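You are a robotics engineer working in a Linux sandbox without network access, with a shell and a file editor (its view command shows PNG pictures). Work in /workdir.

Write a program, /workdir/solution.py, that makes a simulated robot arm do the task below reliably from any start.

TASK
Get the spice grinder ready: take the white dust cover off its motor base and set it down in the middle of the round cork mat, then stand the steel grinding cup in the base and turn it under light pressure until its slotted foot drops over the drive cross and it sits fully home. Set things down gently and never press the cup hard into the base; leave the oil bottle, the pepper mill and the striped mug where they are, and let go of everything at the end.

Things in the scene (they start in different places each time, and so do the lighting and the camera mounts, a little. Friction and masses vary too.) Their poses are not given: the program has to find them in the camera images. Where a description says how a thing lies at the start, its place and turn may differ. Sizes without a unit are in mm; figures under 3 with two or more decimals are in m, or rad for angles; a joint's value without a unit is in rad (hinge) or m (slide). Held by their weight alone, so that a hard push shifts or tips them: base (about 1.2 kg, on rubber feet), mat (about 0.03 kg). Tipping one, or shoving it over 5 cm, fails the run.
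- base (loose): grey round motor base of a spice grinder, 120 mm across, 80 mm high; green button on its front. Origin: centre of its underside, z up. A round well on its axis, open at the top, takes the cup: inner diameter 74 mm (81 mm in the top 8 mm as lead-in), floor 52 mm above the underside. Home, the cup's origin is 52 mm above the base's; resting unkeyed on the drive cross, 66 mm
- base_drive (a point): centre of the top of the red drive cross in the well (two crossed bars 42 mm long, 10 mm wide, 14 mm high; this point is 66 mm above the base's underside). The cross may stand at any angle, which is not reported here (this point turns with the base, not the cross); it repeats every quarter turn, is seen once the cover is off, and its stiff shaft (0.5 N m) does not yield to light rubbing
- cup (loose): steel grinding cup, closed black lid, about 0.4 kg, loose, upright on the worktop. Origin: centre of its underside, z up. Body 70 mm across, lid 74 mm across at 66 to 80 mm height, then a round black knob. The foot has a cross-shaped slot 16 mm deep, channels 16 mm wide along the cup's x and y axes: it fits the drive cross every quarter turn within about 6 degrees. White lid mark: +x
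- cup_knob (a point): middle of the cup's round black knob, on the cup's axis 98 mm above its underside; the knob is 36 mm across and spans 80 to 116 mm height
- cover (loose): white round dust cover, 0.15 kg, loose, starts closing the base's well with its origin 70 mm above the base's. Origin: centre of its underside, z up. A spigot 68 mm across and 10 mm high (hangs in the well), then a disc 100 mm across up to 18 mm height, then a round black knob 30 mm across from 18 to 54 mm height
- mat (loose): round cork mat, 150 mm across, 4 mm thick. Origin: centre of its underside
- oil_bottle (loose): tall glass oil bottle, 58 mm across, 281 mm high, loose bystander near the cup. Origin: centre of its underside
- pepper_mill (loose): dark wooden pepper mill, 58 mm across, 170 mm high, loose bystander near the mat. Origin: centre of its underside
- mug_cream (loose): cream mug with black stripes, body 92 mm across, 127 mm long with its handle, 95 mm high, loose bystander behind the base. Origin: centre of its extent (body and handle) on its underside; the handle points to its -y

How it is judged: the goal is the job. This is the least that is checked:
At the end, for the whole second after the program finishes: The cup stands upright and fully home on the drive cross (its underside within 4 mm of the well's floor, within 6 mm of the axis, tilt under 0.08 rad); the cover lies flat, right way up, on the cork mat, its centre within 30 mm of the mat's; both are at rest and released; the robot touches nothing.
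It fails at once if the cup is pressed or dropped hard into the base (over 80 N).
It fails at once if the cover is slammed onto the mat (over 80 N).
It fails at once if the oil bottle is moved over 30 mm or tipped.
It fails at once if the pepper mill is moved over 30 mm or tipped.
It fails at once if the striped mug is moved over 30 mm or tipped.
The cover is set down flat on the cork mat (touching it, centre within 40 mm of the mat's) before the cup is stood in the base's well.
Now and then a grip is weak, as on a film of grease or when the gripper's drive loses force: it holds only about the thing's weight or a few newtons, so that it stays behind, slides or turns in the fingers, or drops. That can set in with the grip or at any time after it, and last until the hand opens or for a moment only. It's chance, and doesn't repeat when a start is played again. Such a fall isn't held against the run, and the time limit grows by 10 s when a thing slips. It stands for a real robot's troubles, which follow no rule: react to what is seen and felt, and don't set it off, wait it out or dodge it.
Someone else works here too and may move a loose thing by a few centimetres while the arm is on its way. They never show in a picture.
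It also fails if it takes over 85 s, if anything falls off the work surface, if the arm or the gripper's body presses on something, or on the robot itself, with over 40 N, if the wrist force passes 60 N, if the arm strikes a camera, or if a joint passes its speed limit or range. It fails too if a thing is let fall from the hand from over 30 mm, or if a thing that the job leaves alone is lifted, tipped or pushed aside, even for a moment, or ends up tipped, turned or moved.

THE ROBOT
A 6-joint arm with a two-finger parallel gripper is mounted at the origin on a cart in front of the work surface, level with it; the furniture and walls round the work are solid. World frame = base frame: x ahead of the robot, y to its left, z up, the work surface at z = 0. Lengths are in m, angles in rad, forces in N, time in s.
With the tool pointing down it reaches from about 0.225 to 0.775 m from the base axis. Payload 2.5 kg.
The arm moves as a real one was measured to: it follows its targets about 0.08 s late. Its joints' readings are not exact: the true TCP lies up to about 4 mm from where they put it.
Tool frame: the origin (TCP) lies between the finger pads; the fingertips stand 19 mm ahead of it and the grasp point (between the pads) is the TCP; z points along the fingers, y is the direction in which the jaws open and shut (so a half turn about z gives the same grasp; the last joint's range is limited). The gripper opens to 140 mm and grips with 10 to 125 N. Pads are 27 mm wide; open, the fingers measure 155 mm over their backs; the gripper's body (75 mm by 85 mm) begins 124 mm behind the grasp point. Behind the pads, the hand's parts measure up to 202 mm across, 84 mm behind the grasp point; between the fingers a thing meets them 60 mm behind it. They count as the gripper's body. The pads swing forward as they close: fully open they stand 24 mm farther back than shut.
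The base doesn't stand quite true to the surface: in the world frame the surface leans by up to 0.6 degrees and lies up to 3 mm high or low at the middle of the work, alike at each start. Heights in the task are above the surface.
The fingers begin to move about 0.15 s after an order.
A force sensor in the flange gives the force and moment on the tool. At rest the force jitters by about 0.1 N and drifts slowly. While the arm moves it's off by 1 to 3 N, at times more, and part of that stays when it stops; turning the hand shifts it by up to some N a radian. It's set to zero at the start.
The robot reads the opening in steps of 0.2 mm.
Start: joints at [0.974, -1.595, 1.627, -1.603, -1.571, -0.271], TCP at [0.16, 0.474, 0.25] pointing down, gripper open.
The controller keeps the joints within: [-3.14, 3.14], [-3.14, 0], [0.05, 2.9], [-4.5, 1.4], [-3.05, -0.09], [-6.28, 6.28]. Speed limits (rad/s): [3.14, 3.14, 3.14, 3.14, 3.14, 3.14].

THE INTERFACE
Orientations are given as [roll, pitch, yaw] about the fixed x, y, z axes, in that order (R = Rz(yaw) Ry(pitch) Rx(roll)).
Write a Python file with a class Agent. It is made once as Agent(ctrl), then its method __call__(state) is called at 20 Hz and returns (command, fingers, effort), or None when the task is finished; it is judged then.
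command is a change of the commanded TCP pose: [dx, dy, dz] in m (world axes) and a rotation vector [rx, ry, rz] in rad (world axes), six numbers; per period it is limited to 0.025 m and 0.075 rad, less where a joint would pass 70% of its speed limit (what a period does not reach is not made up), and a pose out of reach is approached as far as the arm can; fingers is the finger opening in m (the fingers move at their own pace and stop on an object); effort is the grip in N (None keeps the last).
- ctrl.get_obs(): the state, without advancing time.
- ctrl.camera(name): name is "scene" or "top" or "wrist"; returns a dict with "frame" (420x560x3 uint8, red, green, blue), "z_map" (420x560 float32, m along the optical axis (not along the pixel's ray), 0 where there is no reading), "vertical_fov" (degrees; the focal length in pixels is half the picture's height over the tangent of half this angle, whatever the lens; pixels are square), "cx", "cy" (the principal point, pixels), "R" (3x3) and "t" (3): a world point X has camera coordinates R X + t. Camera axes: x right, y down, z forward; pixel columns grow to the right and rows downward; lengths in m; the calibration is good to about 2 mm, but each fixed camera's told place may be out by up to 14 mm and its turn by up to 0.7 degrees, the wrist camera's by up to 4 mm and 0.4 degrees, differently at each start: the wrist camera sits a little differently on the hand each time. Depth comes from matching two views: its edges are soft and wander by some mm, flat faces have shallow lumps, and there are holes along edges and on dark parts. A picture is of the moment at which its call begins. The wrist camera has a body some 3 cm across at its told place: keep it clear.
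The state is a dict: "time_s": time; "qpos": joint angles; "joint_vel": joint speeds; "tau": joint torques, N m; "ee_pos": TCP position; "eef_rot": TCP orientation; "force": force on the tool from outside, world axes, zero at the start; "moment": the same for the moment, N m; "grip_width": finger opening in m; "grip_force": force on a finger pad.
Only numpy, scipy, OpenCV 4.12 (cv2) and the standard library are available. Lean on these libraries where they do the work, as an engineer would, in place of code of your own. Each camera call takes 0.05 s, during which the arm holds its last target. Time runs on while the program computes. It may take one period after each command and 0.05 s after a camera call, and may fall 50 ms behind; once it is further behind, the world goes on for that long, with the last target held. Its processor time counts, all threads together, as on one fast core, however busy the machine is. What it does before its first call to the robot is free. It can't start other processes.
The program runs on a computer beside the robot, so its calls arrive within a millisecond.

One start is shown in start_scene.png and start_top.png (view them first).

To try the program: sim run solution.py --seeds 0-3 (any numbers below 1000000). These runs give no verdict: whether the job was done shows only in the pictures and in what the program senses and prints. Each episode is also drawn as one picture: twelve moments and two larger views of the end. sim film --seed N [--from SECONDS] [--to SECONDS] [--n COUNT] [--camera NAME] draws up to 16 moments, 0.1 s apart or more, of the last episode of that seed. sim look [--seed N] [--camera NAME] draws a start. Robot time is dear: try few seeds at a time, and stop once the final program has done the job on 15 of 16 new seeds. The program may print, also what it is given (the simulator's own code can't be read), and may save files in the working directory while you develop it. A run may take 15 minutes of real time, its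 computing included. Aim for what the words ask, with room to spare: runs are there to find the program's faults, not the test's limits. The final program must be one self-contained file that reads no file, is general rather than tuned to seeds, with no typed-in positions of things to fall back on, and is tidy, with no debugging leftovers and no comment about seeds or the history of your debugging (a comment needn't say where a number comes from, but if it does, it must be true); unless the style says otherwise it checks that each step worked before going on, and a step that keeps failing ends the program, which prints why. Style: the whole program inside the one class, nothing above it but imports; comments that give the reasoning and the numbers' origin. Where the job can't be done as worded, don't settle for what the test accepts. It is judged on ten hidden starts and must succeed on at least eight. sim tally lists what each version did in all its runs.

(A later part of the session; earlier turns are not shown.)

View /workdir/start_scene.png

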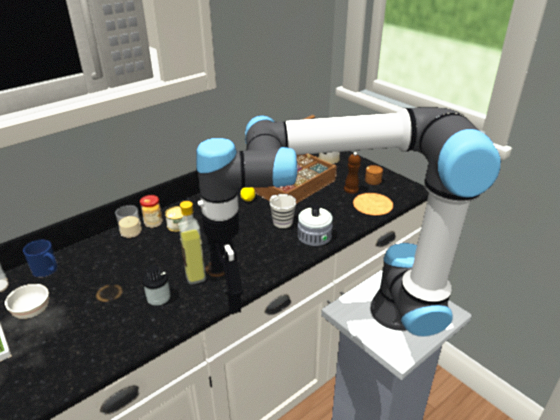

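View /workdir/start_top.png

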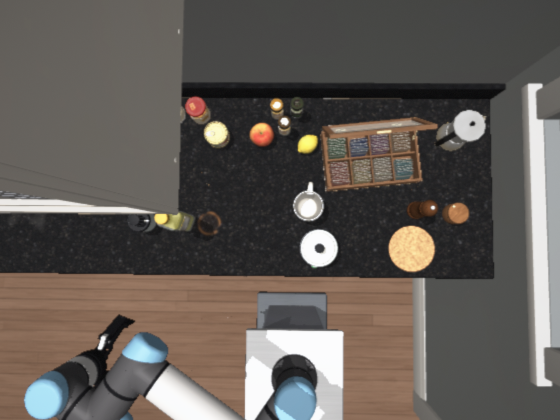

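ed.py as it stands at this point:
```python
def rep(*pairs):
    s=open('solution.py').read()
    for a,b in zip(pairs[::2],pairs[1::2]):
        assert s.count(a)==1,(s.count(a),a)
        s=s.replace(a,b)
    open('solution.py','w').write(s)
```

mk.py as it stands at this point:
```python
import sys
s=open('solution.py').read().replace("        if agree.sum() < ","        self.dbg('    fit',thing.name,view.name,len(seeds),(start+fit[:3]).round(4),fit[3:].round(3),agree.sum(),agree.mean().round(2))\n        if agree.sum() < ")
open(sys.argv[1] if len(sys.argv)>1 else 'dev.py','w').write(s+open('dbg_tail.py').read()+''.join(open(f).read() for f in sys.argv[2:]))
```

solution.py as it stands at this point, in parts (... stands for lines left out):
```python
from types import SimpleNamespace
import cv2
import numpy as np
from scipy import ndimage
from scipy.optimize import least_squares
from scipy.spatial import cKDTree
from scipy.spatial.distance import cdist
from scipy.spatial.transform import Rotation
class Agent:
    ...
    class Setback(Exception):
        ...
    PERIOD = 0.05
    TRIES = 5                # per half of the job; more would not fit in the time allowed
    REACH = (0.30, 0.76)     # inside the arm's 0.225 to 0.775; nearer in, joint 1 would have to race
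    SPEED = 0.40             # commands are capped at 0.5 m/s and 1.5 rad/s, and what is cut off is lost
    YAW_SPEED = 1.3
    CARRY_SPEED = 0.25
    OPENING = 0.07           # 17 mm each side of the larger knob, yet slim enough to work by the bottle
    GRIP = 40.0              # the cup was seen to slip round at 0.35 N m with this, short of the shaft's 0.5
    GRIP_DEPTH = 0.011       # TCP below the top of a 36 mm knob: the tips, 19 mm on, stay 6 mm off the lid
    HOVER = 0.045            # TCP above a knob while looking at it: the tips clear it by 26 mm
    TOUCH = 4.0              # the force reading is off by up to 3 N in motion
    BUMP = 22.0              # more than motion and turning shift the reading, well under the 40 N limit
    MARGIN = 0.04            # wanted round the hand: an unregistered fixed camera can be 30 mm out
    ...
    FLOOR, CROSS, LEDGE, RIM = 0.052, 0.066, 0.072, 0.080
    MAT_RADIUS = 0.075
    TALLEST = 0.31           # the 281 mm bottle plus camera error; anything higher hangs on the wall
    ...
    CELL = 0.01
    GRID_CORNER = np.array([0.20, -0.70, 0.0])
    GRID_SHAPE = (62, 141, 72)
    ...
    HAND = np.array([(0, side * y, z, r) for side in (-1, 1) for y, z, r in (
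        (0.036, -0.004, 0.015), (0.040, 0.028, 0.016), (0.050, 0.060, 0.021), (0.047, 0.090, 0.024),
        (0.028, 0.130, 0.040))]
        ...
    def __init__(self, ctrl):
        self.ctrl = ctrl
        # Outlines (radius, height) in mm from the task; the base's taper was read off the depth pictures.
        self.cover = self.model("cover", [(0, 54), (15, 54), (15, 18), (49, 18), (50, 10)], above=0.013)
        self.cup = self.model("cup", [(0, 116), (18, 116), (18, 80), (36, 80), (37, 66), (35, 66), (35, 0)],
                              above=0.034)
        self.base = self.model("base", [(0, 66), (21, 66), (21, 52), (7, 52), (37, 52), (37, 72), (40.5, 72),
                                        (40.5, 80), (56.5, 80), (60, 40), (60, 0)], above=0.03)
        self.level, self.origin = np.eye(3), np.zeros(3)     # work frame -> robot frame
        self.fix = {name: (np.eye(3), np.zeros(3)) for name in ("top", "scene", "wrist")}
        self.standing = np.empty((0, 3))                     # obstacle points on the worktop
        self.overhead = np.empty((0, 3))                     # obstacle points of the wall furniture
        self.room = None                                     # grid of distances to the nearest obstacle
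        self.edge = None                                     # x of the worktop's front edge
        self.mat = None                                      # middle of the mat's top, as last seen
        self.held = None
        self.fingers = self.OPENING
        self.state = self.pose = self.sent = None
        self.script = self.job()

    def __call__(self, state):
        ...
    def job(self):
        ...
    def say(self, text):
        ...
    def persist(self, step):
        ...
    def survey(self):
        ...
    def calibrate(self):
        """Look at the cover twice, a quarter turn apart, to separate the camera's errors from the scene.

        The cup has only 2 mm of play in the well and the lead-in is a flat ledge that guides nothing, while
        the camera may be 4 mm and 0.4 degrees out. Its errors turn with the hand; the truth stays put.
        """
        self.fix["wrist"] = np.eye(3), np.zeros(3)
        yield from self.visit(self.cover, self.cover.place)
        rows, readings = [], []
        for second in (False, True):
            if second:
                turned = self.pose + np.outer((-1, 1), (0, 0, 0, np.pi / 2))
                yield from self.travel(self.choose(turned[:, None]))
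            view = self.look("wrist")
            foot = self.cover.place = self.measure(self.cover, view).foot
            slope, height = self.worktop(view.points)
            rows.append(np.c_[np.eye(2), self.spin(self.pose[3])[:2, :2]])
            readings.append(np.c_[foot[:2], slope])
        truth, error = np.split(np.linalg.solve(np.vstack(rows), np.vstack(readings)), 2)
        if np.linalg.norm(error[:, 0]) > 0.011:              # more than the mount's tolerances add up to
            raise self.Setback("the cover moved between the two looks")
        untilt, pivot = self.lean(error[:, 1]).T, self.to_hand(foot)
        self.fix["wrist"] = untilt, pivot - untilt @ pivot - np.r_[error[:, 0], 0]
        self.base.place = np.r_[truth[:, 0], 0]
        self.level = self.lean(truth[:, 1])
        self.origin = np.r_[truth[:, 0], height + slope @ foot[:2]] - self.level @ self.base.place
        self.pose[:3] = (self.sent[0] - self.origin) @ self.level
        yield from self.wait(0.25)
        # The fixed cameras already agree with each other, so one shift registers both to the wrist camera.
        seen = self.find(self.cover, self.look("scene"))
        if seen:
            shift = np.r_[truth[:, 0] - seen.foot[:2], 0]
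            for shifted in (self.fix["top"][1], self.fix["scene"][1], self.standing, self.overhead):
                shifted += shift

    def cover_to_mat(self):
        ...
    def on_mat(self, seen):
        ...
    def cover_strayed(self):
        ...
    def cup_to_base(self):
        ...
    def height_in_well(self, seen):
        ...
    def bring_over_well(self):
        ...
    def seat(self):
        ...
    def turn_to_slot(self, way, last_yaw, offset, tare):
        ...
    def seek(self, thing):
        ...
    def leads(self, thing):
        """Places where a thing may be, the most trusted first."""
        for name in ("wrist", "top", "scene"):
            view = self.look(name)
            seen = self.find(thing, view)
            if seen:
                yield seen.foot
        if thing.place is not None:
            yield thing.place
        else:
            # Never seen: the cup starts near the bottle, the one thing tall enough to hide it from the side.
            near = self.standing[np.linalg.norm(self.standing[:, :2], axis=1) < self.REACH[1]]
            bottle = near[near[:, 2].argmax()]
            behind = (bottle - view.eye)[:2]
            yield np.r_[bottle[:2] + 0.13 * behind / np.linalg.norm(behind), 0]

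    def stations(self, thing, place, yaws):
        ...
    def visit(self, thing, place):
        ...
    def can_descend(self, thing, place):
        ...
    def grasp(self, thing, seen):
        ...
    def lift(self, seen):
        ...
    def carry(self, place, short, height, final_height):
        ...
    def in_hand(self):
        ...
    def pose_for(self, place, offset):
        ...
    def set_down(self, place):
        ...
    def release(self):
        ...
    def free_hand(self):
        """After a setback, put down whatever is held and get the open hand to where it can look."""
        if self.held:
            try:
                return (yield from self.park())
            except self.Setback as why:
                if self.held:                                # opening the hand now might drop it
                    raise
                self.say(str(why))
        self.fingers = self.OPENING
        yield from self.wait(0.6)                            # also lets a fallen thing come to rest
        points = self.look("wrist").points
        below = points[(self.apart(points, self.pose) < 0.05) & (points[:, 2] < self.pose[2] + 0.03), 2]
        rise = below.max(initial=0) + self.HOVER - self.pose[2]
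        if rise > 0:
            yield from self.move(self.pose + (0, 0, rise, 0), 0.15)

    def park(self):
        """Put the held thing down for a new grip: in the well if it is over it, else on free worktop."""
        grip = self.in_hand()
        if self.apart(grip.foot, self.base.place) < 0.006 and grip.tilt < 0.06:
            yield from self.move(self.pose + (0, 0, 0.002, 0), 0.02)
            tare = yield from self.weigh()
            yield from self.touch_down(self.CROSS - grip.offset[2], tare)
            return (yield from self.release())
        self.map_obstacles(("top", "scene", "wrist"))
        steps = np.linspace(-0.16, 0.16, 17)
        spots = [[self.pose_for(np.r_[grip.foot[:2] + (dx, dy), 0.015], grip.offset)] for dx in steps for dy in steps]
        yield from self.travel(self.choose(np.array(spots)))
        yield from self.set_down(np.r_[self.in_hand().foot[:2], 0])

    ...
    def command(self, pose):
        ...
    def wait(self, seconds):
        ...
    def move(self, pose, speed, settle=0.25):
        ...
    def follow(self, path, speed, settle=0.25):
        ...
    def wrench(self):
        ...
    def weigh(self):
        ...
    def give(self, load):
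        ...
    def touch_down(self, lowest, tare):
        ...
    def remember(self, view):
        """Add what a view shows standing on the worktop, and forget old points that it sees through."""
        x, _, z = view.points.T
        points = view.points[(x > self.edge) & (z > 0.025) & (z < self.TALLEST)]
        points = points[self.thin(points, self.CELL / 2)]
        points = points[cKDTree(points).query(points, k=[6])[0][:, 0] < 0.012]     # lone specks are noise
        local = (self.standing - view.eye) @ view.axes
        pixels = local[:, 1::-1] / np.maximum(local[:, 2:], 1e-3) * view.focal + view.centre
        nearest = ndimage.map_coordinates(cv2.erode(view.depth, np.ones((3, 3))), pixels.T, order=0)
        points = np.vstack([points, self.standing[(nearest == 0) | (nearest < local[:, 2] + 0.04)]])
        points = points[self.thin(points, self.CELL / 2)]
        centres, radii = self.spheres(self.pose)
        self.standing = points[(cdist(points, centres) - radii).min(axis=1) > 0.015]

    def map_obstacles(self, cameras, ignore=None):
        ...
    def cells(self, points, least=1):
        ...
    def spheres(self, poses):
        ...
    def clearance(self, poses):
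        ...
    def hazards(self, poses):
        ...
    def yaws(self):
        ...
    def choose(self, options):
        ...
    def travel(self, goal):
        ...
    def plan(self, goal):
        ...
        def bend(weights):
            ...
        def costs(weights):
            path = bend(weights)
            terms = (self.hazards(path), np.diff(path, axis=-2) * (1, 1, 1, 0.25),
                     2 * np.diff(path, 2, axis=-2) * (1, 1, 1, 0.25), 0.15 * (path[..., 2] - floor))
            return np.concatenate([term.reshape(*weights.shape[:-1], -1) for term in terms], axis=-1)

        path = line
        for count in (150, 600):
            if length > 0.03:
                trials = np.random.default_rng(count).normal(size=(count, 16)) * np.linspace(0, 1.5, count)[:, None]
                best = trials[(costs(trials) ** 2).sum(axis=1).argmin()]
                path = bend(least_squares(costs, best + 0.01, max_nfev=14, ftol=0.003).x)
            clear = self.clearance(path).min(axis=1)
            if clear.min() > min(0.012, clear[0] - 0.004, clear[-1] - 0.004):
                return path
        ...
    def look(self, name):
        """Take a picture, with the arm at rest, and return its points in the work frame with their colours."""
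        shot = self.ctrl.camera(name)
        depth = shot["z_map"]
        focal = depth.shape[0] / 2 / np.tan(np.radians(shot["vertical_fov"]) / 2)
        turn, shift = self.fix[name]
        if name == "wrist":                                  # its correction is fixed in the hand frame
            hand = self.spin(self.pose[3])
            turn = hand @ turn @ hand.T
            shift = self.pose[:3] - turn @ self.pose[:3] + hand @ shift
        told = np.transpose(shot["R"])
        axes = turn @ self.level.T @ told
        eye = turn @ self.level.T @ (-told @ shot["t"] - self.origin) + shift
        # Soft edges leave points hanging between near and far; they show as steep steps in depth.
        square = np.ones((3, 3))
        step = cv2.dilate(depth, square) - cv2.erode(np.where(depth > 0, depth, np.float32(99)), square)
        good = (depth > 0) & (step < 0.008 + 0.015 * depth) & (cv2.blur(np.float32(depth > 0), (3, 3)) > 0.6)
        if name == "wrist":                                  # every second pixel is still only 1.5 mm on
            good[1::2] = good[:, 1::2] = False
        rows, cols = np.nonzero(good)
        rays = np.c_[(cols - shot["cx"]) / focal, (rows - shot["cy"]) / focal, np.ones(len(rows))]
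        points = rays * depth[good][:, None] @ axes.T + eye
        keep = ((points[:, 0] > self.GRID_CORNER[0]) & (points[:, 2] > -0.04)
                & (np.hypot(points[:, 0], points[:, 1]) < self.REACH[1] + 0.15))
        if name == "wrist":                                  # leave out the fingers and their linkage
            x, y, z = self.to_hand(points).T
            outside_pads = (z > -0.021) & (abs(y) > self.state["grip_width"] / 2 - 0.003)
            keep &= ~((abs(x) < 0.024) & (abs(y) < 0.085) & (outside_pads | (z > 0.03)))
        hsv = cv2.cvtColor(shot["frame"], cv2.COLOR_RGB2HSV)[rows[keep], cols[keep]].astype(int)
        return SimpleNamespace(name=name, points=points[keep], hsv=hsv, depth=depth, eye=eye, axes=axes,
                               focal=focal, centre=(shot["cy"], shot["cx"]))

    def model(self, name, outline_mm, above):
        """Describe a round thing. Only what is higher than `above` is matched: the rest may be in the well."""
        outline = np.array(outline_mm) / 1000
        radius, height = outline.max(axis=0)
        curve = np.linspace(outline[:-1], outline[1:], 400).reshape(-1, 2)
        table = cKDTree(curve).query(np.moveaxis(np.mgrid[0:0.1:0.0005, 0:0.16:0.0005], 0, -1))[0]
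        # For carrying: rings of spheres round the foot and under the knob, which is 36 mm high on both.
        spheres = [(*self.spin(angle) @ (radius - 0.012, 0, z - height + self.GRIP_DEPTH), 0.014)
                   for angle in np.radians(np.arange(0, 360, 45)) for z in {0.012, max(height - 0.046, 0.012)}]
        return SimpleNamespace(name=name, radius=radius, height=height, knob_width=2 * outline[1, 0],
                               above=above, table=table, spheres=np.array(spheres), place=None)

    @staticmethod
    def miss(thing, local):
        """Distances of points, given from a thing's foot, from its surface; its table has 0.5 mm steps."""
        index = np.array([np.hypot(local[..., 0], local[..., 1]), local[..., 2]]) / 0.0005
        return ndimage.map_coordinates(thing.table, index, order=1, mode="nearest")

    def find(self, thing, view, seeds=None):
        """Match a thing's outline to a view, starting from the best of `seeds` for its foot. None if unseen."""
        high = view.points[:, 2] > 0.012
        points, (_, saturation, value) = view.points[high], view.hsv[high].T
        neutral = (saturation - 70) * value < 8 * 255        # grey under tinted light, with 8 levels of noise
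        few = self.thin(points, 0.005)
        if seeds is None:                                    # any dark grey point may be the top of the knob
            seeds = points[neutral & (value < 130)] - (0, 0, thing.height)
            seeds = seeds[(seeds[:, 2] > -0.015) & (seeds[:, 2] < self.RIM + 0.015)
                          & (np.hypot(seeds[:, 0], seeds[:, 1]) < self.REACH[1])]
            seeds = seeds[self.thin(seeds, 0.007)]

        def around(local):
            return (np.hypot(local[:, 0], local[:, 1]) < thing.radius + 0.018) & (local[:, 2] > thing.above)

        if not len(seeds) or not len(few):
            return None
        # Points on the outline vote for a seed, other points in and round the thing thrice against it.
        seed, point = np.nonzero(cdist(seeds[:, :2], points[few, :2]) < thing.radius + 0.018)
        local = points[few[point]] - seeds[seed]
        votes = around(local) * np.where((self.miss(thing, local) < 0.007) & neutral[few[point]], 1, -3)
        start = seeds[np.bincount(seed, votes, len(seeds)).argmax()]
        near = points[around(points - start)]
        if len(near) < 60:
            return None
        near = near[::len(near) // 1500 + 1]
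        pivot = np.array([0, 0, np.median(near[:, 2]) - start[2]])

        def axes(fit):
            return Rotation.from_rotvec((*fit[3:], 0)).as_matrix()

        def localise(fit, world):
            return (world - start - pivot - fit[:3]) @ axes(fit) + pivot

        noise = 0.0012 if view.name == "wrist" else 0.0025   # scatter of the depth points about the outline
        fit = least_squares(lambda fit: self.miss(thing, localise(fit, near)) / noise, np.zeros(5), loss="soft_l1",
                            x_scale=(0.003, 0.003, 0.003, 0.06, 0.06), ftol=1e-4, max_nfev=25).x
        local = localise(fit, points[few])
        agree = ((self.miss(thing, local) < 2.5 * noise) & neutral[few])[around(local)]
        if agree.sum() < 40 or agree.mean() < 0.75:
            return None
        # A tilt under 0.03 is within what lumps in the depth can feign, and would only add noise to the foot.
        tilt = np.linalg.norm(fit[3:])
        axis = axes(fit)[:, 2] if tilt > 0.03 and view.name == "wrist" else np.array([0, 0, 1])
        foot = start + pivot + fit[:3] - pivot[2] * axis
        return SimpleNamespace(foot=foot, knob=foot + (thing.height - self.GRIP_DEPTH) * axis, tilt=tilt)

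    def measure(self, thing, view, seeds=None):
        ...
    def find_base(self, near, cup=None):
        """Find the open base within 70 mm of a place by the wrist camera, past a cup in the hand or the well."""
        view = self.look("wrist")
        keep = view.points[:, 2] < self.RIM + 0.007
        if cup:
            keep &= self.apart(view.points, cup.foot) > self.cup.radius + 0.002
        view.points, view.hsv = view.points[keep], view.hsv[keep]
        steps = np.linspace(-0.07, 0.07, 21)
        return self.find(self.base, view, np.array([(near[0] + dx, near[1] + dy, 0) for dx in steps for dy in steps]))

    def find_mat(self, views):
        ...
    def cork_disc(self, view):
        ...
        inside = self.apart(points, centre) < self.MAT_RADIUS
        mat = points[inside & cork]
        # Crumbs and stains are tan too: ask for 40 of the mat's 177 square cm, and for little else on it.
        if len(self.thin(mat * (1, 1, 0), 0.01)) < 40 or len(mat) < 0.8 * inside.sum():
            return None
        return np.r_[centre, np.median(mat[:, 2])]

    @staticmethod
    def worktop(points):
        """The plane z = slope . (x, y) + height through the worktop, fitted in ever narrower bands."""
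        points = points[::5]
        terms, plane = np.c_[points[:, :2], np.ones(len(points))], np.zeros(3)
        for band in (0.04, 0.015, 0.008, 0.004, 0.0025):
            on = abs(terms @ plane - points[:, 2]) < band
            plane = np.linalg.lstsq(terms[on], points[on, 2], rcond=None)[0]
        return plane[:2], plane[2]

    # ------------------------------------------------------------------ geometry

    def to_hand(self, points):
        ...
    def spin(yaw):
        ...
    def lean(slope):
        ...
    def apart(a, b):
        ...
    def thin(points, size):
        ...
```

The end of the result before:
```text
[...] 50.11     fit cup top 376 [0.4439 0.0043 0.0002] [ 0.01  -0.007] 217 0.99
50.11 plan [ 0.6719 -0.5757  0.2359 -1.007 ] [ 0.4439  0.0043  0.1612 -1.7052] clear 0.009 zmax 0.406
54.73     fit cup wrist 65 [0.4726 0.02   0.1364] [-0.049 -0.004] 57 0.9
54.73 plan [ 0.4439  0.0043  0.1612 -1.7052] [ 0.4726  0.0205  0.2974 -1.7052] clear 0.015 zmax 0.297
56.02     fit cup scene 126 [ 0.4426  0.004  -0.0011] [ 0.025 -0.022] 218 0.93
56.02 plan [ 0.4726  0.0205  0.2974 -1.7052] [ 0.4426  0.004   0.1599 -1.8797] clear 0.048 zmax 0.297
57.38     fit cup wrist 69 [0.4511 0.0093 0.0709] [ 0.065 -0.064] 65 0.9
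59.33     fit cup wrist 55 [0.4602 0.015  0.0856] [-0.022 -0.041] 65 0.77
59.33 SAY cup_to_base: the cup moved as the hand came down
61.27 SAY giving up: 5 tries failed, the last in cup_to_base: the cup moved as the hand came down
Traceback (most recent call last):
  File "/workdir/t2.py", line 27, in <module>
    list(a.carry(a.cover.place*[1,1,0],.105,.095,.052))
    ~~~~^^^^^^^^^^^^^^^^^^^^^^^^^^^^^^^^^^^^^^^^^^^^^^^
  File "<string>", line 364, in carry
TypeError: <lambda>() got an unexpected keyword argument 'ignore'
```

```bash
cd /workdir; python3 - <<'E'
from ed import rep
rep('''        points = points[self.thin(points, self.CELL / 2)]
        centres, radii = self.spheres(self.pose)
        self.standing = points[(cdist(points, centres) - radii).min(axis=1) > 0.015]
''','''        self.standing = points[self.thin(points, self.CELL / 2)]
''',
'''        if self.held:
            self.standing = self.standing[self.apart(self.standing, self.pose) > self.held.radius + 0.015]
        points = self.standing
''','''        if self.held:
            beside = self.apart(self.standing, self.pose) > self.held.radius + 0.022
            self.standing = self.standing[beside | (self.standing[:, 2] < self.pose[2] - self.held.height)]
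        points = self.standing
        if self.base.place is not None:                      # its rim is often hidden under the load
            rim = self.base.radius * np.exp(1j * np.linspace(0, 2 * np.pi, 60))
            points = np.vstack([points, self.base.place + np.c_[rim.real, rim.imag, np.full(60, self.RIM)]])
''',
'''        hsv = cv2.cvtColor''','''        else:                                                # leave out the hand and the wrist
            close = np.flatnonzero(keep & (self.apart(points, self.pose) < 0.14) & (points[:, 2] > self.pose[2] - 0.03))
            centres, radii = self.spheres(self.pose)
            keep[close] = (cdist(points[close], centres) - radii).min(axis=1) > 0.02
        hsv = cv2.cvtColor''',
'''        seen = self.find(self.cover, self.look("scene"))
''','''        self.cover.place = np.r_[truth[:, 0], self.RIM - 0.010]     # its spigot hangs 10 mm into the well
        seen = self.find(self.cover, self.look("scene"), self.lattice(self.cover.place, 0.035, 0.005))
''',
'''        steps = np.linspace(-0.07, 0.07, 21)
        return self.find(self.base, view, np.array([(near[0] + dx, near[1] + dy, 0) for dx in steps for dy in steps]))
''','''        return self.find(self.base, view, self.lattice(near * (1, 1, 0), 0.07, 0.007))
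''',
'''        steps = np.linspace(-0.16, 0.16, 17)
        spots = [[self.pose_for(np.r_[grip.foot[:2] + (dx, dy), 0.015], grip.offset)] for dx in steps for dy in steps]
''','''        spots = [[self.pose_for(spot, grip.offset)] for spot in self.lattice(np.r_[grip.foot[:2], 0.015], 0.16, 0.02)]
''',
'''    @staticmethod
    def thin(''','''    @staticmethod
    def lattice(centre, reach, step):
        """A level square of points round a centre."""
        steps = np.arange(-reach, reach + step / 2, step)
        return centre + np.array([(dx, dy, 0) for dx in steps for dy in steps])

    @staticmethod
    def thin(''',
'''            return (np.hypot(local[:, 0], local[:, 1]) < thing.radius + 0.018) & (local[:, 2] > thing.above)
''','''            return ((np.hypot(local[:, 0], local[:, 1]) < thing.radius + 0.018)
                    & (local[:, 2] > thing.above) & (local[:, 2] < thing.height + 0.015))

        def matches(local, index, tolerance):
            # From above, cup and cover differ mainly in the shade of the face under the 36 mm knob.
            face = (abs(local[:, 2] - thing.height + 0.036) < 0.007) & (np.hypot(local[:, 0], local[:, 1]) > 0.022)
            shade = (value[index] >= thing.shades[0]) & (value[index] <= thing.shades[1])
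            return (self.miss(thing, local) < tolerance) & neutral[index] & (shade | ~face)
''',
"np.where((self.miss(thing, local) < 0.007) & neutral[few[point]], 1, -3)","np.where(matches(local, few[point], 0.007), 1, -3)",
"((self.miss(thing, local) < 2.5 * noise) & neutral[few])[around(local)]","matches(local, few, 2.5 * noise)[around(local)]",
"def model(self, name, outline_mm, above):","def model(self, name, outline_mm, above, shades=(0, 255)):",
"above=above, table","above=above, shades=shades, table",
"(50, 10)], above=0.013)","(50, 10)],\n                                above=0.013, shades=(75, 255))",
"above=0.034)","above=0.034, shades=(0, 140))",
'''            if clear.min() > min(0.012, clear[0] - 0.004, clear[-1] - 0.004):
''','''            within = np.hypot(path[:, 0], path[:, 1]).max() < self.REACH[1] + 0.01
            if within and clear[-1] > 0 and clear.min() > min(0.012, clear[0] - 0.004, clear[-1] - 0.004):
''',
'''            near = self.standing[np.linalg.norm(self.standing[:, :2], axis=1) < self.REACH[1]]
            bottle = near[near[:, 2].argmax()]
''','''            tall = self.standing[self.standing[:, 2] > 0.25]
            bottle = tall[self.apart(tall, np.zeros(2)).argmin()]
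''')
E
cat > go.sh <<'E'
python3 mk.py dev.py $2; sim run dev.py --seeds $1 > out.txt; grep -v -e drawn -e printed: out.txt | sed 's/(forces smoothed.*limit)//'; cat out.txt >> all.txt; grep drawn out.txt | tail -1
E
bash go.sh 1-2;  for t in $(grep TAG out.txt | awk '{print $2}'); do echo == $t; cat data/$t.txt; done
```

```text
seed 1: ran (38.23 s, 1.78 s of it while the program computed)
  peaks : {'wrist_N': 6.98, 'joint_speed': 0.4}
    TAG cf0169
     16.4 s  cover on the mat, 4 mm from its middle
     36.4 s  cup home, its foot measured +0.2 mm from the well's floor
     36.4 s  done: the cover is on the mat and the cup is home
seed 2: ran (33.27 s, 1.18 s of it while the program computed)
  peaks : {'wrist_N': 10.33, 'joint_speed': 0.4}
    TAG bbd479
     16.2 s  cover on the mat, 1 mm from its middle
     31.5 s  cup home, its foot measured -0.2 mm from the well's floor
     31.5 s  done: the cover is on the mat and the cup is home
2 run
seed 2 drawn, picture: /workdir/pics/film_9_2.png
== cf0169
 0.05     fit cover top 1333 [0.5424 0.0536 0.0704] [0.003 0.021] 430 0.98
 0.05     fit cover scene 417 [0.5554 0.0477 0.0661] [-0.029 -0.008] 293 0.95
 0.05 plan [0.16   0.4737 0.2502 1.245 ] [0.5489 0.0507 0.1673 1.245 ] clear 0.079 zmax 0.25
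 3.47     fit cover wrist 528 [0.5424 0.0313 0.0685] [-0.014  0.011] 437 0.99
 3.47 plan [0.5489 0.0507 0.1673 1.245 ] [ 0.5489  0.0507  0.1673 -0.3258] clear 0.089 zmax 0.167
 5.57     fit cover wrist 259 [0.5434 0.0369 0.0684] [-0.009  0.013] 464 0.98
 5.87     fit cover scene 225 [0.5463 0.0456 0.0696] [-0.023 -0.043] 258 0.97
 5.87 cal [ 0.003  -0.0023 -0.    ] [ 0.0028 -0.0009  1.    ] [-0.0104 -0.0109  0.9999] [0.     0.     0.0039] [ 0.0059 -0.015  -0.001 ] [-0.0071 -0.009   0.0095]
 5.87     fit cover wrist 278 [0.5448 0.0328 0.0706] [0.001 0.002] 455 1.0
 5.87 plan [ 0.5471  0.0488  0.1696 -0.3258] [ 0.5448  0.0328  0.1696 -0.3258] clear 0.082 zmax 0.17
 6.58     fit cover wrist 331 [0.5446 0.033  0.0704] [ 0.001 -0.001] 448 1.0
 8.07     fit cover wrist 308 [0.5448 0.0334 0.0707] [-0.     0.001] 466 1.0
 9.72     fit cover wrist 10 [0.5446 0.0334 0.0948] [0.003 0.003] 314 0.98
 9.72 inhand [-0.0001  0.0004 -0.0432] 0.004 foot [0.5446 0.0334 0.0948]
 9.72 plan [ 0.5446  0.033   0.138  -0.3258] [ 0.426  -0.1591  0.1167 -0.8494] clear 0.013 zmax 0.171
11.84     fit cover wrist 10 [ 0.4261 -0.1588  0.0736] [0.003 0.001] 340 0.99
11.84 inhand [-0.0001  0.0002 -0.0431] 0.003 foot [ 0.4261 -0.1588  0.0736]
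11.84 plan [ 0.426  -0.1591  0.1167 -0.8494] [ 0.468  -0.2388  0.0569 -0.8494] clear 0.05 zmax 0.117
13.19     fit cover wrist 10 [ 0.4684 -0.2384  0.0137] [0.001 0.003] 342 0.99
13.19 inhand [-0.0001  0.0006 -0.0431] 0.003 foot [ 0.4684 -0.2384  0.0137]
14.79 touch [ 0.4778 -0.2442  0.0452 -0.8494] [-0.78  0.07  3.69  0.13  0.27 -0.  ]
16.39     fit cover wrist 85 [ 0.4772 -0.2447  0.0021] [0.004 0.003] 633 1.0
16.39 SAY cover on the mat, 4 mm from its middle
16.39     fit cup scene 795 [0.5285 0.4073 0.0072] [0.052 0.015] 257 0.95
16.39 plan [ 0.4778 -0.2442  0.1012 -0.8494] [ 0.5285  0.4073  0.1682 -0.8494] clear 0.027 zmax 0.168
19.58     fit cup wrist 44 [0.5292 0.4103 0.0027] [ 0.001 -0.004] 259 0.98
21.13     fit cup wrist 55 [0.5292 0.4105 0.0029] [ 0.002 -0.004] 301 0.99
22.48     fit cup wrist 10 [0.5288 0.4105 0.0171] [ 0.002 -0.003] 237 0.98
22.48 inhand [-0.0004 -0.0001 -0.1056] 0.004 foot [0.5288 0.4105 0.0171]
22.48 plan [ 0.5292  0.4103  0.1227 -0.8494] [ 0.5075  0.1314  0.2    -1.1985] clear 0.019 zmax 0.2
24.79     fit base wrist 441 [0.546  0.0315 0.001 ] [-0.    -0.001] 735 0.88
24.79     fit cup wrist 10 [0.5074 0.1318 0.0945] [ 0.    -0.003] 303 1.0
24.79 inhand [-0.0003  0.0001 -0.1055] 0.003 foot [0.5074 0.1318 0.0945]
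26.19     fit base wrist 441 [0.5451 0.0321 0.0005] [-0.002 -0.   ] 353 0.99
26.19     fit cup wrist 10 [0.5458 0.0315 0.0911] [ 0.    -0.001] 260 1.0
26.19 inhand [-0.0004 -0.0001 -0.1055] 0.001 foot [0.5458 0.0315 0.0911]
29.79 touch [ 0.5461  0.0311  0.1717 -1.1985] [-1.   -0.26  5.48 -0.11  0.49  0.  ]
29.79     fit cup wrist 10 [0.5459 0.0315 0.0666] [-0.001  0.003] 227 0.99
29.79 inhand [-0.0004 -0.     -0.1051] 0.003 foot [0.5459 0.0315 0.0666]
32.89 turned 61.2 [ 0.5463  0.0314  0.171  -0.131 ]
34.74 touch [ 0.5463  0.0314  0.1578 -0.131 ] [ 0.83 -4.83  5.25  0.1   0.22  0.09]
34.74     fit cup wrist 10 [0.5459 0.0316 0.0527] [0. 0.] 233 0.99
34.74 inhand [-0.0004  0.0002 -0.1051] 0.0 foot [0.5459 0.0316 0.0527]
36.39     fit cup wrist 141 [0.546  0.0318 0.0526] [0.001 0.005] 242 0.98
36.39     fit base wrist 441 [0.5451 0.0321 0.0004] [-0.002 -0.   ] 332 1.0
36.39 SAY cup home, its foot measured +0.2 mm from the well's floor
36.39     fit cover top 1037 [ 0.4756 -0.24    0.0023] [-0.016 -0.01 ] 379 0.96
36.39 SAY done: the cover is on the mat and the cup is home
== bbd479
 0.05     fit cover top 1132 [0.455  0.0079 0.0712] [ 0.05  -0.006] 472 0.99
 0.05     fit cover scene 404 [0.439  0.0258 0.0701] [0.047 0.006] 264 0.99
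 0.05 plan [0.16   0.4737 0.2502 1.245 ] [0.447  0.0168 0.1696 1.245 ] clear 0.095 zmax 0.25
 3.18     fit cover wrist 368 [ 0.4429 -0.002   0.0687] [-0.013  0.009] 418 0.99
 3.18 plan [0.447  0.0168 0.1696 1.245 ] [ 0.447   0.0168  0.1696 -0.3258] clear 0.095 zmax 0.17
 5.23     fit cover wrist 285 [0.4382 0.0023 0.0688] [-0.015  0.013] 434 0.99
 5.53     fit cover scene 225 [0.4453 0.0168 0.072 ] [ 0.045 -0.003] 275 0.98
 5.53 cal [0.0038 0.0012 0.0001] [0.004  0.0046 1.    ] [-0.0114 -0.0072  0.9999] [0.    0.    0.004] [-0.0106 -0.0053 -0.011 ] [ 0.0054 -0.0232  0.0137]
 5.53     fit cover wrist 320 [0.4419 0.002  0.0699] [-0.004 -0.003] 386 0.99
 5.53 plan [ 0.4451  0.0156  0.1708 -0.3258] [ 0.4419  0.002   0.1689 -0.3258] clear 0.107 zmax 0.171
 6.18     fit cover wrist 373 [0.4417 0.0017 0.0697] [-0.003 -0.002] 405 1.0
 7.68     fit cover wrist 333 [0.4414 0.002  0.0697] [-0.003 -0.001] 378 0.99
 9.33     fit cover wrist 10 [0.4412 0.0019 0.0946] [-0.002 -0.002] 323 1.0
 9.33 inhand [-0.0005 -0.     -0.0434] 0.003 foot [0.4412 0.0019 0.0946]
 9.33 plan [ 0.4417  0.0017  0.138  -0.3258] [0.4201 0.1811 0.1165 1.245 ] clear 0.013 zmax 0.175
11.86     fit cover wrist 10 [0.4196 0.1807 0.073 ] [ 0.001 -0.002] 406 1.0
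11.86 inhand [-0.0005  0.0003 -0.0434] 0.002 foot [0.4196 0.1807 0.073 ]
11.86 plan [0.4201 0.1811 0.1165 1.245 ] [0.4432 0.2437 0.0593 1.245 ] clear 0.058 zmax 0.116
13.11     fit cover wrist 10 [0.443  0.2431 0.0158] [ 0.003 -0.002] 399 1.0
13.11 inhand [-0.0006 -0.0001 -0.0435] 0.003 foot [0.443  0.2431 0.0158]
14.61 touch [0.4429 0.2428 0.0472 1.245 ] [-1.24  0.27  6.98 -0.03  0.61 -0.01]
16.21     fit cover wrist 123 [0.4431 0.2425 0.0042] [-0.005 -0.002] 403 1.0
16.21 SAY cover on the mat, 1 mm from its middle
16.21     fit cup wrist 16 [0.4773 0.3382 0.0311] [-0.26  -0.097] 19 0.19
16.21     fit cup top 369 [ 0.4645 -0.2247  0.    ] [-0.016  0.028] 201 0.94
16.21 plan [0.4429 0.2428 0.1032 1.245 ] [ 0.4645 -0.2247  0.161   1.245 ] clear 0.029 zmax 0.161
18.57     fit cup wrist 62 [ 0.4631 -0.2257 -0.001 ] [0.002 0.   ] 317 0.98
20.07     fit cup wrist 80 [ 0.4641 -0.2258 -0.001 ] [0.001 0.   ] 362 0.98
21.43     fit cup wrist 10 [ 0.463  -0.2253  0.0144] [0.002 0.   ] 306 0.99
21.43 inhand [ 0.0003  0.0003 -0.1056] 0.002 foot [ 0.463  -0.2253  0.0144]
21.43 plan [ 0.4631 -0.2257  0.12    1.245 ] [ 0.4269 -0.1013  0.2     1.4195] clear 0.018 zmax 0.2
23.12     fit base wrist 441 [ 0.441   0.003  -0.0002] [0.004 0.003] 798 0.9
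23.12     fit cup wrist 10 [ 0.4267 -0.101   0.0945] [ 0.001 -0.002] 314 1.0
23.12 inhand [ 0.0002  0.0002 -0.1055] 0.003 foot [ 0.4267 -0.101   0.0945]
24.52     fit base wrist 441 [0.4411 0.0029 0.0001] [0. 0.] 361 0.99
24.52     fit cup wrist 10 [0.4409 0.0031 0.0898] [ 0.003 -0.001] 297 1.0
24.52 inhand [ 0.0002  0.0004 -0.1056] 0.003 foot [0.4409 0.0031 0.0898]
29.82 touch [0.4412 0.0028 0.157  1.4195] [-1.33  0.95  5.29  0.24  0.45 -0.01]
29.82     fit cup wrist 10 [0.4414 0.003  0.0518] [-0.002  0.004] 244 0.99
29.82 inhand [ 0.0002 -0.0002 -0.1052] 0.004 foot [0.4414 0.003  0.0518]
31.48     fit cup wrist 162 [0.4416 0.0029 0.0518] [-0.001  0.001] 240 0.98
31.48     fit base wrist 441 [0.4407 0.0026 0.    ] [-0.002  0.   ] 334 0.99
31.48 SAY cup home, its foot measured -0.2 mm from the well's floor
31.48     fit cover top 1151 [0.4458 0.2453 0.006 ] [ 0.014 -0.024] 411 0.98
31.48 SAY done: the cover is on the mat and the cup is home
```

View /workdir/pics/film_9_1.png

```bash
cd /workdir; bash go.sh 3-8; cat > br.sh <<'E'
for t in $(grep TAG out.txt | awk '{print $2}'); do echo == $t; grep -E "plan|touch|turned|SAY" data/$t.txt; done
E
bash br.sh
```

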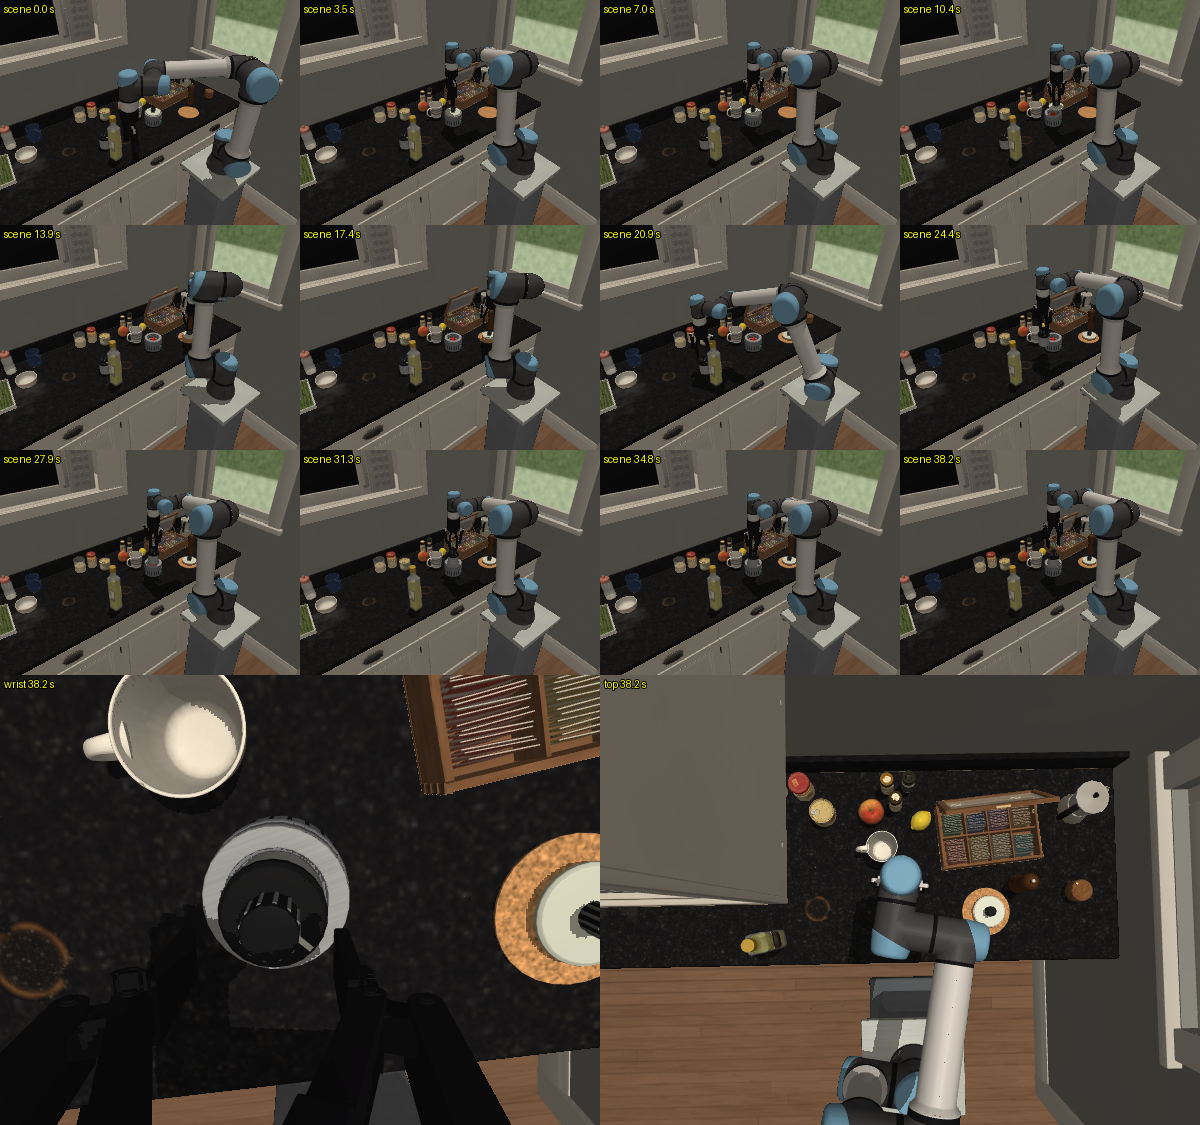

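```text
seed 3: ran (39.73 s, 0.97 s of it while the program computed)
  peaks : {'wrist_N': 10.34, 'joint_speed': 0.42}
    TAG f732eb
     16.1 s  cover_to_mat: cannot see the mat
     17.2 s  cover on the mat, 0 mm from its middle
     38.0 s  cup home, its foot measured -0.1 mm from the well's floor
     38.0 s  done: the cover is on the mat and the cup is home
seed 4: ran (38.08 s, 1.93 s of it while the program computed)
  peaks : {'wrist_N': 8.44, 'joint_speed': 0.42}
    TAG c00867
     17.2 s  cover on the mat, 2 mm from its middle
     35.7 s  cup home, its foot measured +0.1 mm from the well's floor
     35.7 s  done: the cover is on the mat and the cup is home
seed 5: ran (36.88 s, 1.18 s of it while the program computed)
  peaks : {'wrist_N': 7.8, 'joint_speed': 0.43}
    TAG e23433
     16.3 s  cover on the mat, 0 mm from its middle
     35.1 s  cup home, its foot measured +0.2 mm from the well's floor
     35.1 s  done: the cover is on the mat and the cup is home
seed 6: ran (58.24 s, 1.29 s of it while the program computed)
  peaks : {'wrist_N': 10.19, 'joint_speed': 0.4}
    TAG e75069
      9.4 s  cover_to_mat: the cover slides in the fingers
      9.9 s  the cover slipped out of the fingers
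     21.2 s  cover on the mat, 2 mm from its middle
     44.7 s  cup_to_base: the cup will not go down into the well
     56.4 s  cup home, its foot measured -0.0 mm from the well's floor
     56.4 s  done: the cover is on the mat and the cup is home
seed 7: ran (53.44 s, 1.59 s of it while the program computed)
  peaks : {'wrist_N': 10.77, 'joint_speed': 0.4}
    TAG 2e5bb8
      9.3 s  cover_to_mat: the cover slides in the fingers
     16.1 s  cover_to_mat: the cover slides in the fingers
     32.3 s  cover on the mat, 1 mm from its middle
     51.6 s  cup home, its foot measured -0.2 mm from the well's floor
     51.6 s  done: the cover is on the mat and the cup is home
seed 8: ran (8.02 s, 2.22 s of it while the program computed)
  peaks : {'wrist_N': 0.32, 'joint_speed': 0.0}
    TAG ae553f
      0.1 s  survey: the scene camera cannot see the cover
      1.4 s  survey: the scene camera cannot see the cover
      2.7 s  survey: the scene camera cannot see the cover
      4.1 s  survey: the scene camera cannot see the cover
      5.4 s  survey: the scene camera cannot see the cover
      6.7 s  giving up: 5 tries failed, the last in survey: the scene camera cannot see the cover
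6 run
seed 8 drawn, picture: /workdir/pics/film_15_8.png
== f732eb
 0.05 plan [0.16   0.4737 0.2502 1.245 ] [0.446  0.0499 0.169  1.245 ] clear 0.091 zmax 0.25
 3.02 plan [0.446  0.0499 0.169  1.245 ] [ 0.446   0.0499  0.169  -0.3258] clear 0.086 zmax 0.169
 8.72 plan [ 0.4362  0.05    0.138  -0.3258] [ 0.424   0.3775  0.1168 -1.7221] clear 0.013 zmax 0.177
11.47 plan [ 0.424   0.3775  0.1168 -1.7221] [ 0.4053  0.2998  0.0614 -1.7221] clear 0.027 zmax 0.117
14.53 touch [ 0.4016  0.3035  0.0481 -1.7221] [-1.69 -0.34  6.58 -0.18  0.5  -0.02]
16.12 SAY cover_to_mat: cannot see the mat
17.23 SAY cover on the mat, 0 mm from its middle
17.23 plan [ 0.4016  0.3035  0.1057 -1.7221] [ 0.4313 -0.3103  0.1563 -1.7221] clear 0.025 zmax 0.157
23.12 plan [ 0.4301 -0.3067  0.12   -1.7221] [ 0.519  -0.0149  0.2    -3.8165] clear 0.016 zmax 0.224
31.68 touch [ 0.4368  0.0505  0.1712 -3.8165] [-1.07  1.25  7.02 -0.05  0.53 -0.01]
34.48 turned 55.1 [ 0.4365  0.0503  0.1706 -2.854 ]
36.33 touch [ 0.4365  0.0503  0.1574 -2.854 ] [-1.86  0.57  4.69  0.19  0.27 -0.02]
37.98 SAY cup home, its foot measured -0.1 mm from the well's floor
37.98 SAY done: the cover is on the mat and the cup is home
== c00867
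 0.05 plan [0.16   0.4737 0.2502 1.245 ] [0.5674 0.0096 0.1685 1.245 ] clear 0.05 zmax 0.25
 3.47 plan [0.5674 0.0096 0.1685 1.245 ] [ 0.5674  0.0096  0.1685 -0.3258] clear 0.072 zmax 0.169
 5.82 plan [ 0.5655  0.0077  0.174  -0.3258] [ 0.5723 -0.0009  0.1694 -0.3258] clear 0.063 zmax 0.174
 9.68 plan [ 0.572  -0.001   0.138  -0.3258] [ 0.4082 -0.3046  0.116   1.245 ] clear 0.013 zmax 0.174
12.92 plan [ 0.4082 -0.3046  0.116   1.245 ] [ 0.4419 -0.2369  0.0568  1.245 ] clear 0.057 zmax 0.116
15.62 touch [ 0.4421 -0.2386  0.045   1.245 ] [-1.51  0.87  4.97  0.42  0.63 -0.  ]
17.22 SAY cover on the mat, 2 mm from its middle
17.22 plan [ 0.4421 -0.2386  0.101   1.245 ] [0.5851 0.228  0.1693 1.5941] clear 0.023 zmax 0.169
19.88 plan [0.5851 0.228  0.1693 1.5941] [ 0.5572  0.2345  0.1626 -0.8494] clear 0.038 zmax 0.169
25.58 plan [ 0.5574  0.2352  0.1215 -0.8494] [ 0.5185  0.0895  0.2    -1.0239] clear 0.02 zmax 0.2
34.07 touch [ 0.5738 -0.0021  0.1579 -1.0239] [-0.23 -0.1   3.53 -0.06  0.27 -0.  ]
35.72 SAY cup home, its foot measured +0.1 mm from the well's floor
35.72 SAY done: the cover is on the mat and the cup is home
== e23433
 0.05 plan [0.16   0.4737 0.2502 1.245 ] [ 0.525  -0.0507  0.1695  1.245 ] clear 0.067 zmax 0.25
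 3.34 plan [ 0.525  -0.0507  0.1695  1.245 ] [ 0.525  -0.0507  0.1695 -0.3258] clear 0.091 zmax 0.17
 9.18 plan [ 0.5167 -0.0564  0.138  -0.3258] [ 0.44   -0.2914  0.1161  1.4195] clear 0.013 zmax 0.171
11.94 plan [ 0.44   -0.2914  0.1161  1.4195] [ 0.4419 -0.2148  0.0571  1.4195] clear 0.04 zmax 0.116
14.69 touch [ 0.4424 -0.2144  0.0447  1.4195] [-1.31  0.52  5.34  0.24  0.48 -0.  ]
16.29 SAY cover on the mat, 0 mm from its middle
16.29 plan [ 0.4424 -0.2144  0.1007  1.4195] [0.46   0.2153 0.1677 1.0705] clear 0.026 zmax 0.168
21.51 plan [0.4601 0.21   0.1224 1.0705] [ 0.4146 -0.0756  0.2     0.1978] clear 0.013 zmax 0.208
28.85 touch [ 0.5174 -0.0566  0.1714  0.1978] [-0.61  1.15  6.35  0.31  0.37 -0.01]
31.60 turned -54.1 [ 0.517  -0.0565  0.1708 -0.7472]
33.45 touch [ 0.517  -0.0565  0.1576 -0.7472] [ 1.04 -2.76  4.71 -0.28  0.16 -0.15]
35.10 SAY cup home, its foot measured +0.2 mm from the well's floor
35.10 SAY done: the cover is on the mat and the cup is home
== e75069
 0.05 plan [0.16   0.4737 0.2502 1.245 ] [0.5406 0.1061 0.1692 1.245 ] clear 0.037 zmax 0.25
 3.12 plan [0.5406 0.1061 0.1692 1.245 ] [ 0.5406  0.1061  0.1692 -0.3258] clear 0.071 zmax 0.169
 5.53 plan [ 0.5389  0.1043  0.1691 -0.3258] [ 0.5283  0.0984  0.1695 -0.3258] clear 0.088 zmax 0.17
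 9.38 SAY cover_to_mat: the cover slides in the fingers
 9.88 SAY the cover slipped out of the fingers
14.63 plan [ 0.5271  0.0952  0.138  -0.3258] [ 0.4249 -0.1378  0.1168 -0.8494] clear 0.013 zmax 0.171
16.88 plan [ 0.4249 -0.1378  0.1168 -0.8494] [ 0.4667 -0.2034  0.0569 -0.8494] clear 0.047 zmax 0.117
19.57 touch [ 0.4665 -0.2037  0.0449 -0.8494] [-0.43  0.56  5.67  0.2   0.36  0.01]
21.18 SAY cover on the mat, 2 mm from its middle
21.18 plan [ 0.4665 -0.2037  0.1009 -0.8494] [ 0.4362  0.1886  0.1602 -0.8494] clear 0.026 zmax 0.16
26.24 plan [ 0.4428  0.1899  0.1201 -0.8494] [ 0.4598  0.178   0.2    -0.8494] clear 0.018 zmax 0.2
32.65 touch [ 0.5298  0.0973  0.172  -0.8494] [-0.61  0.66  2.89 -0.04  0.23 -0.03]
34.70 turned 27.1 [ 0.53    0.0975  0.1716 -0.3766]
34.85 touch [ 0.53    0.0975  0.172  -0.3766] [ 1.79  2.22  1.95  0.07 -0.18 -0.08]
35.75 turned 4.0 [ 0.5301  0.0975  0.1717 -0.3063]
35.90 touch [ 0.5301  0.0975  0.1721 -0.3063] [ 2.38  2.52  1.6   0.05 -0.15 -0.07]
36.65 turned 1.0 [ 0.5301  0.0976  0.1718 -0.2886]
36.85 touch [ 0.5301  0.0976  0.1718 -0.2886] [ 2.33  2.11  3.55  0.03 -0.01 -0.06]
37.80 turned 5.0 [ 0.5302  0.0977  0.1716 -0.2008]
37.95 touch [ 0.5302  0.0977  0.172  -0.2008] [ 2.33  2.46  1.95  0.05 -0.14 -0.08]
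38.60 turned -1.0 [ 0.5302  0.0977  0.1718 -0.218 ]
38.75 touch [ 0.5302  0.0977  0.1722 -0.218 ] [ 2.16  2.51  0.79  0.07 -0.09 -0.09]
39.30 turned -3.0 [ 0.5302  0.0977  0.172  -0.2702]
39.55 touch [ 0.5302  0.0977  0.1716 -0.2702] [ 0.88  2.2   5.85 -0.02  0.24 -0.07]
40.00 turned -5.0 [ 0.5302  0.0977  0.1716 -0.3574]
40.15 touch [ 0.5302  0.0977  0.172  -0.3574] [ 2.3   2.05  1.95  0.05 -0.18 -0.06]
40.90 turned 1.0 [ 0.5303  0.0978  0.1717 -0.3397]
41.10 touch [ 0.5303  0.0978  0.1717 -0.3397] [ 1.49  2.26  3.62  0.02  0.   -0.07]
41.85 turned 1.0 [ 0.5303  0.0978  0.1716 -0.3219]
42.00 touch [ 0.5303  0.0978  0.172  -0.3219] [ 2.05  2.54  1.65  0.06 -0.18 -0.08]
42.80 turned 2.0 [ 0.5304  0.0979  0.1717 -0.2866]
42.95 touch [ 0.5304  0.0979  0.1721 -0.2866] [ 2.52  2.22  0.7   0.06 -0.14 -0.07]
43.90 turned 5.0 [ 0.5304  0.098   0.1717 -0.1988]
44.05 touch [ 0.5304  0.098   0.1721 -0.1988] [ 2.9   2.92  0.76  0.05 -0.15 -0.08]
44.70 turned -1.0 [ 0.5305  0.098   0.1718 -0.216 ]
44.70 SAY cup_to_base: the cup will not go down into the well
46.00 touch [ 0.5305  0.098   0.1718 -0.216 ] [-0.92 -0.53  3.54 -0.05  0.22  0.01]
51.40 touch [ 0.53    0.098   0.1716 -0.216 ] [-1.73 -0.07  6.47 -0.06  0.43 -0.02]
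52.90 turned 29.1 [0.5302 0.098  0.171  0.2915]
54.75 touch [0.5302 0.098  0.1578 0.2915] [-2.9   2.05  7.24  0.08  0.88 -0.12]
56.40 SAY cup home, its foot measured -0.0 mm from the well's floor
56.40 SAY done: the cover is on the mat and the cup is home
== 2e5bb8
 0.05 plan [0.16   0.4737 0.2502 1.245 ] [ 0.517  -0.0013  0.1691  1.0705] clear 0.036 zmax 0.25
 3.38 plan [ 0.517  -0.0013  0.1691  1.0705] [ 0.517  -0.0013  0.1691 -0.5003] clear 0.039 zmax 0.17
 9.27 SAY cover_to_mat: the cover slides in the fingers
11.07 touch [ 0.5206 -0.0066  0.1336 -0.5003] [ 0.27  0.4   1.56 -0.05  0.06  0.  ]
16.12 SAY cover_to_mat: the cover slides in the fingers
19.87 touch [ 0.5202 -0.0068  0.1188 -0.5003] [ 0.2   0.1   3.76  0.04 -0.    0.01]
24.77 plan [ 0.5199 -0.0072  0.138  -0.5003] [ 0.4152 -0.3209  0.1165  1.0705] clear 0.013 zmax 0.177
27.89 plan [ 0.4152 -0.3209  0.1165  1.0705] [ 0.4573 -0.2509  0.0569  1.0705] clear 0.055 zmax 0.116
30.74 touch [ 0.457  -0.2527  0.0447  1.0705] [-0.83  1.51  7.83  0.42  0.56 -0.01]
32.34 SAY cover on the mat, 1 mm from its middle
32.34 plan [ 0.457  -0.2527  0.1007  1.0705] [0.5793 0.2424 0.1646 1.0705] clear 0.028 zmax 0.183
38.13 plan [0.5839 0.2442 0.1219 1.0705] [ 0.4222  0.028   0.2    -0.3258] clear 0.018 zmax 0.2
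46.05 touch [ 0.5203 -0.0052  0.1715 -0.3258] [ 0.19  0.39  3.07  0.04  0.18 -0.  ]
48.15 turned 41.1 [ 0.5202 -0.0053  0.1706  0.3917]
50.00 touch [ 0.5202 -0.0053  0.1574  0.3917] [1.79 1.61 5.07 0.13 0.21 0.05]
51.65 SAY cup home, its foot measured -0.2 mm from the well's floor
51.65 SAY done: the cover is on the mat and the cup is home
== ae553f
 0.05 SAY survey: the scene camera cannot see the cover
 1.38 SAY survey: the scene camera cannot see the cover
 2.72 SAY survey: the scene camera cannot see the cover
 4.06 SAY survey: the scene camera cannot see the cover
 5.41 SAY survey: the scene camera cannot see the cover
 6.67 SAY giving up: 5 tries failed, the last in survey: the scene camera cannot see the cover
```

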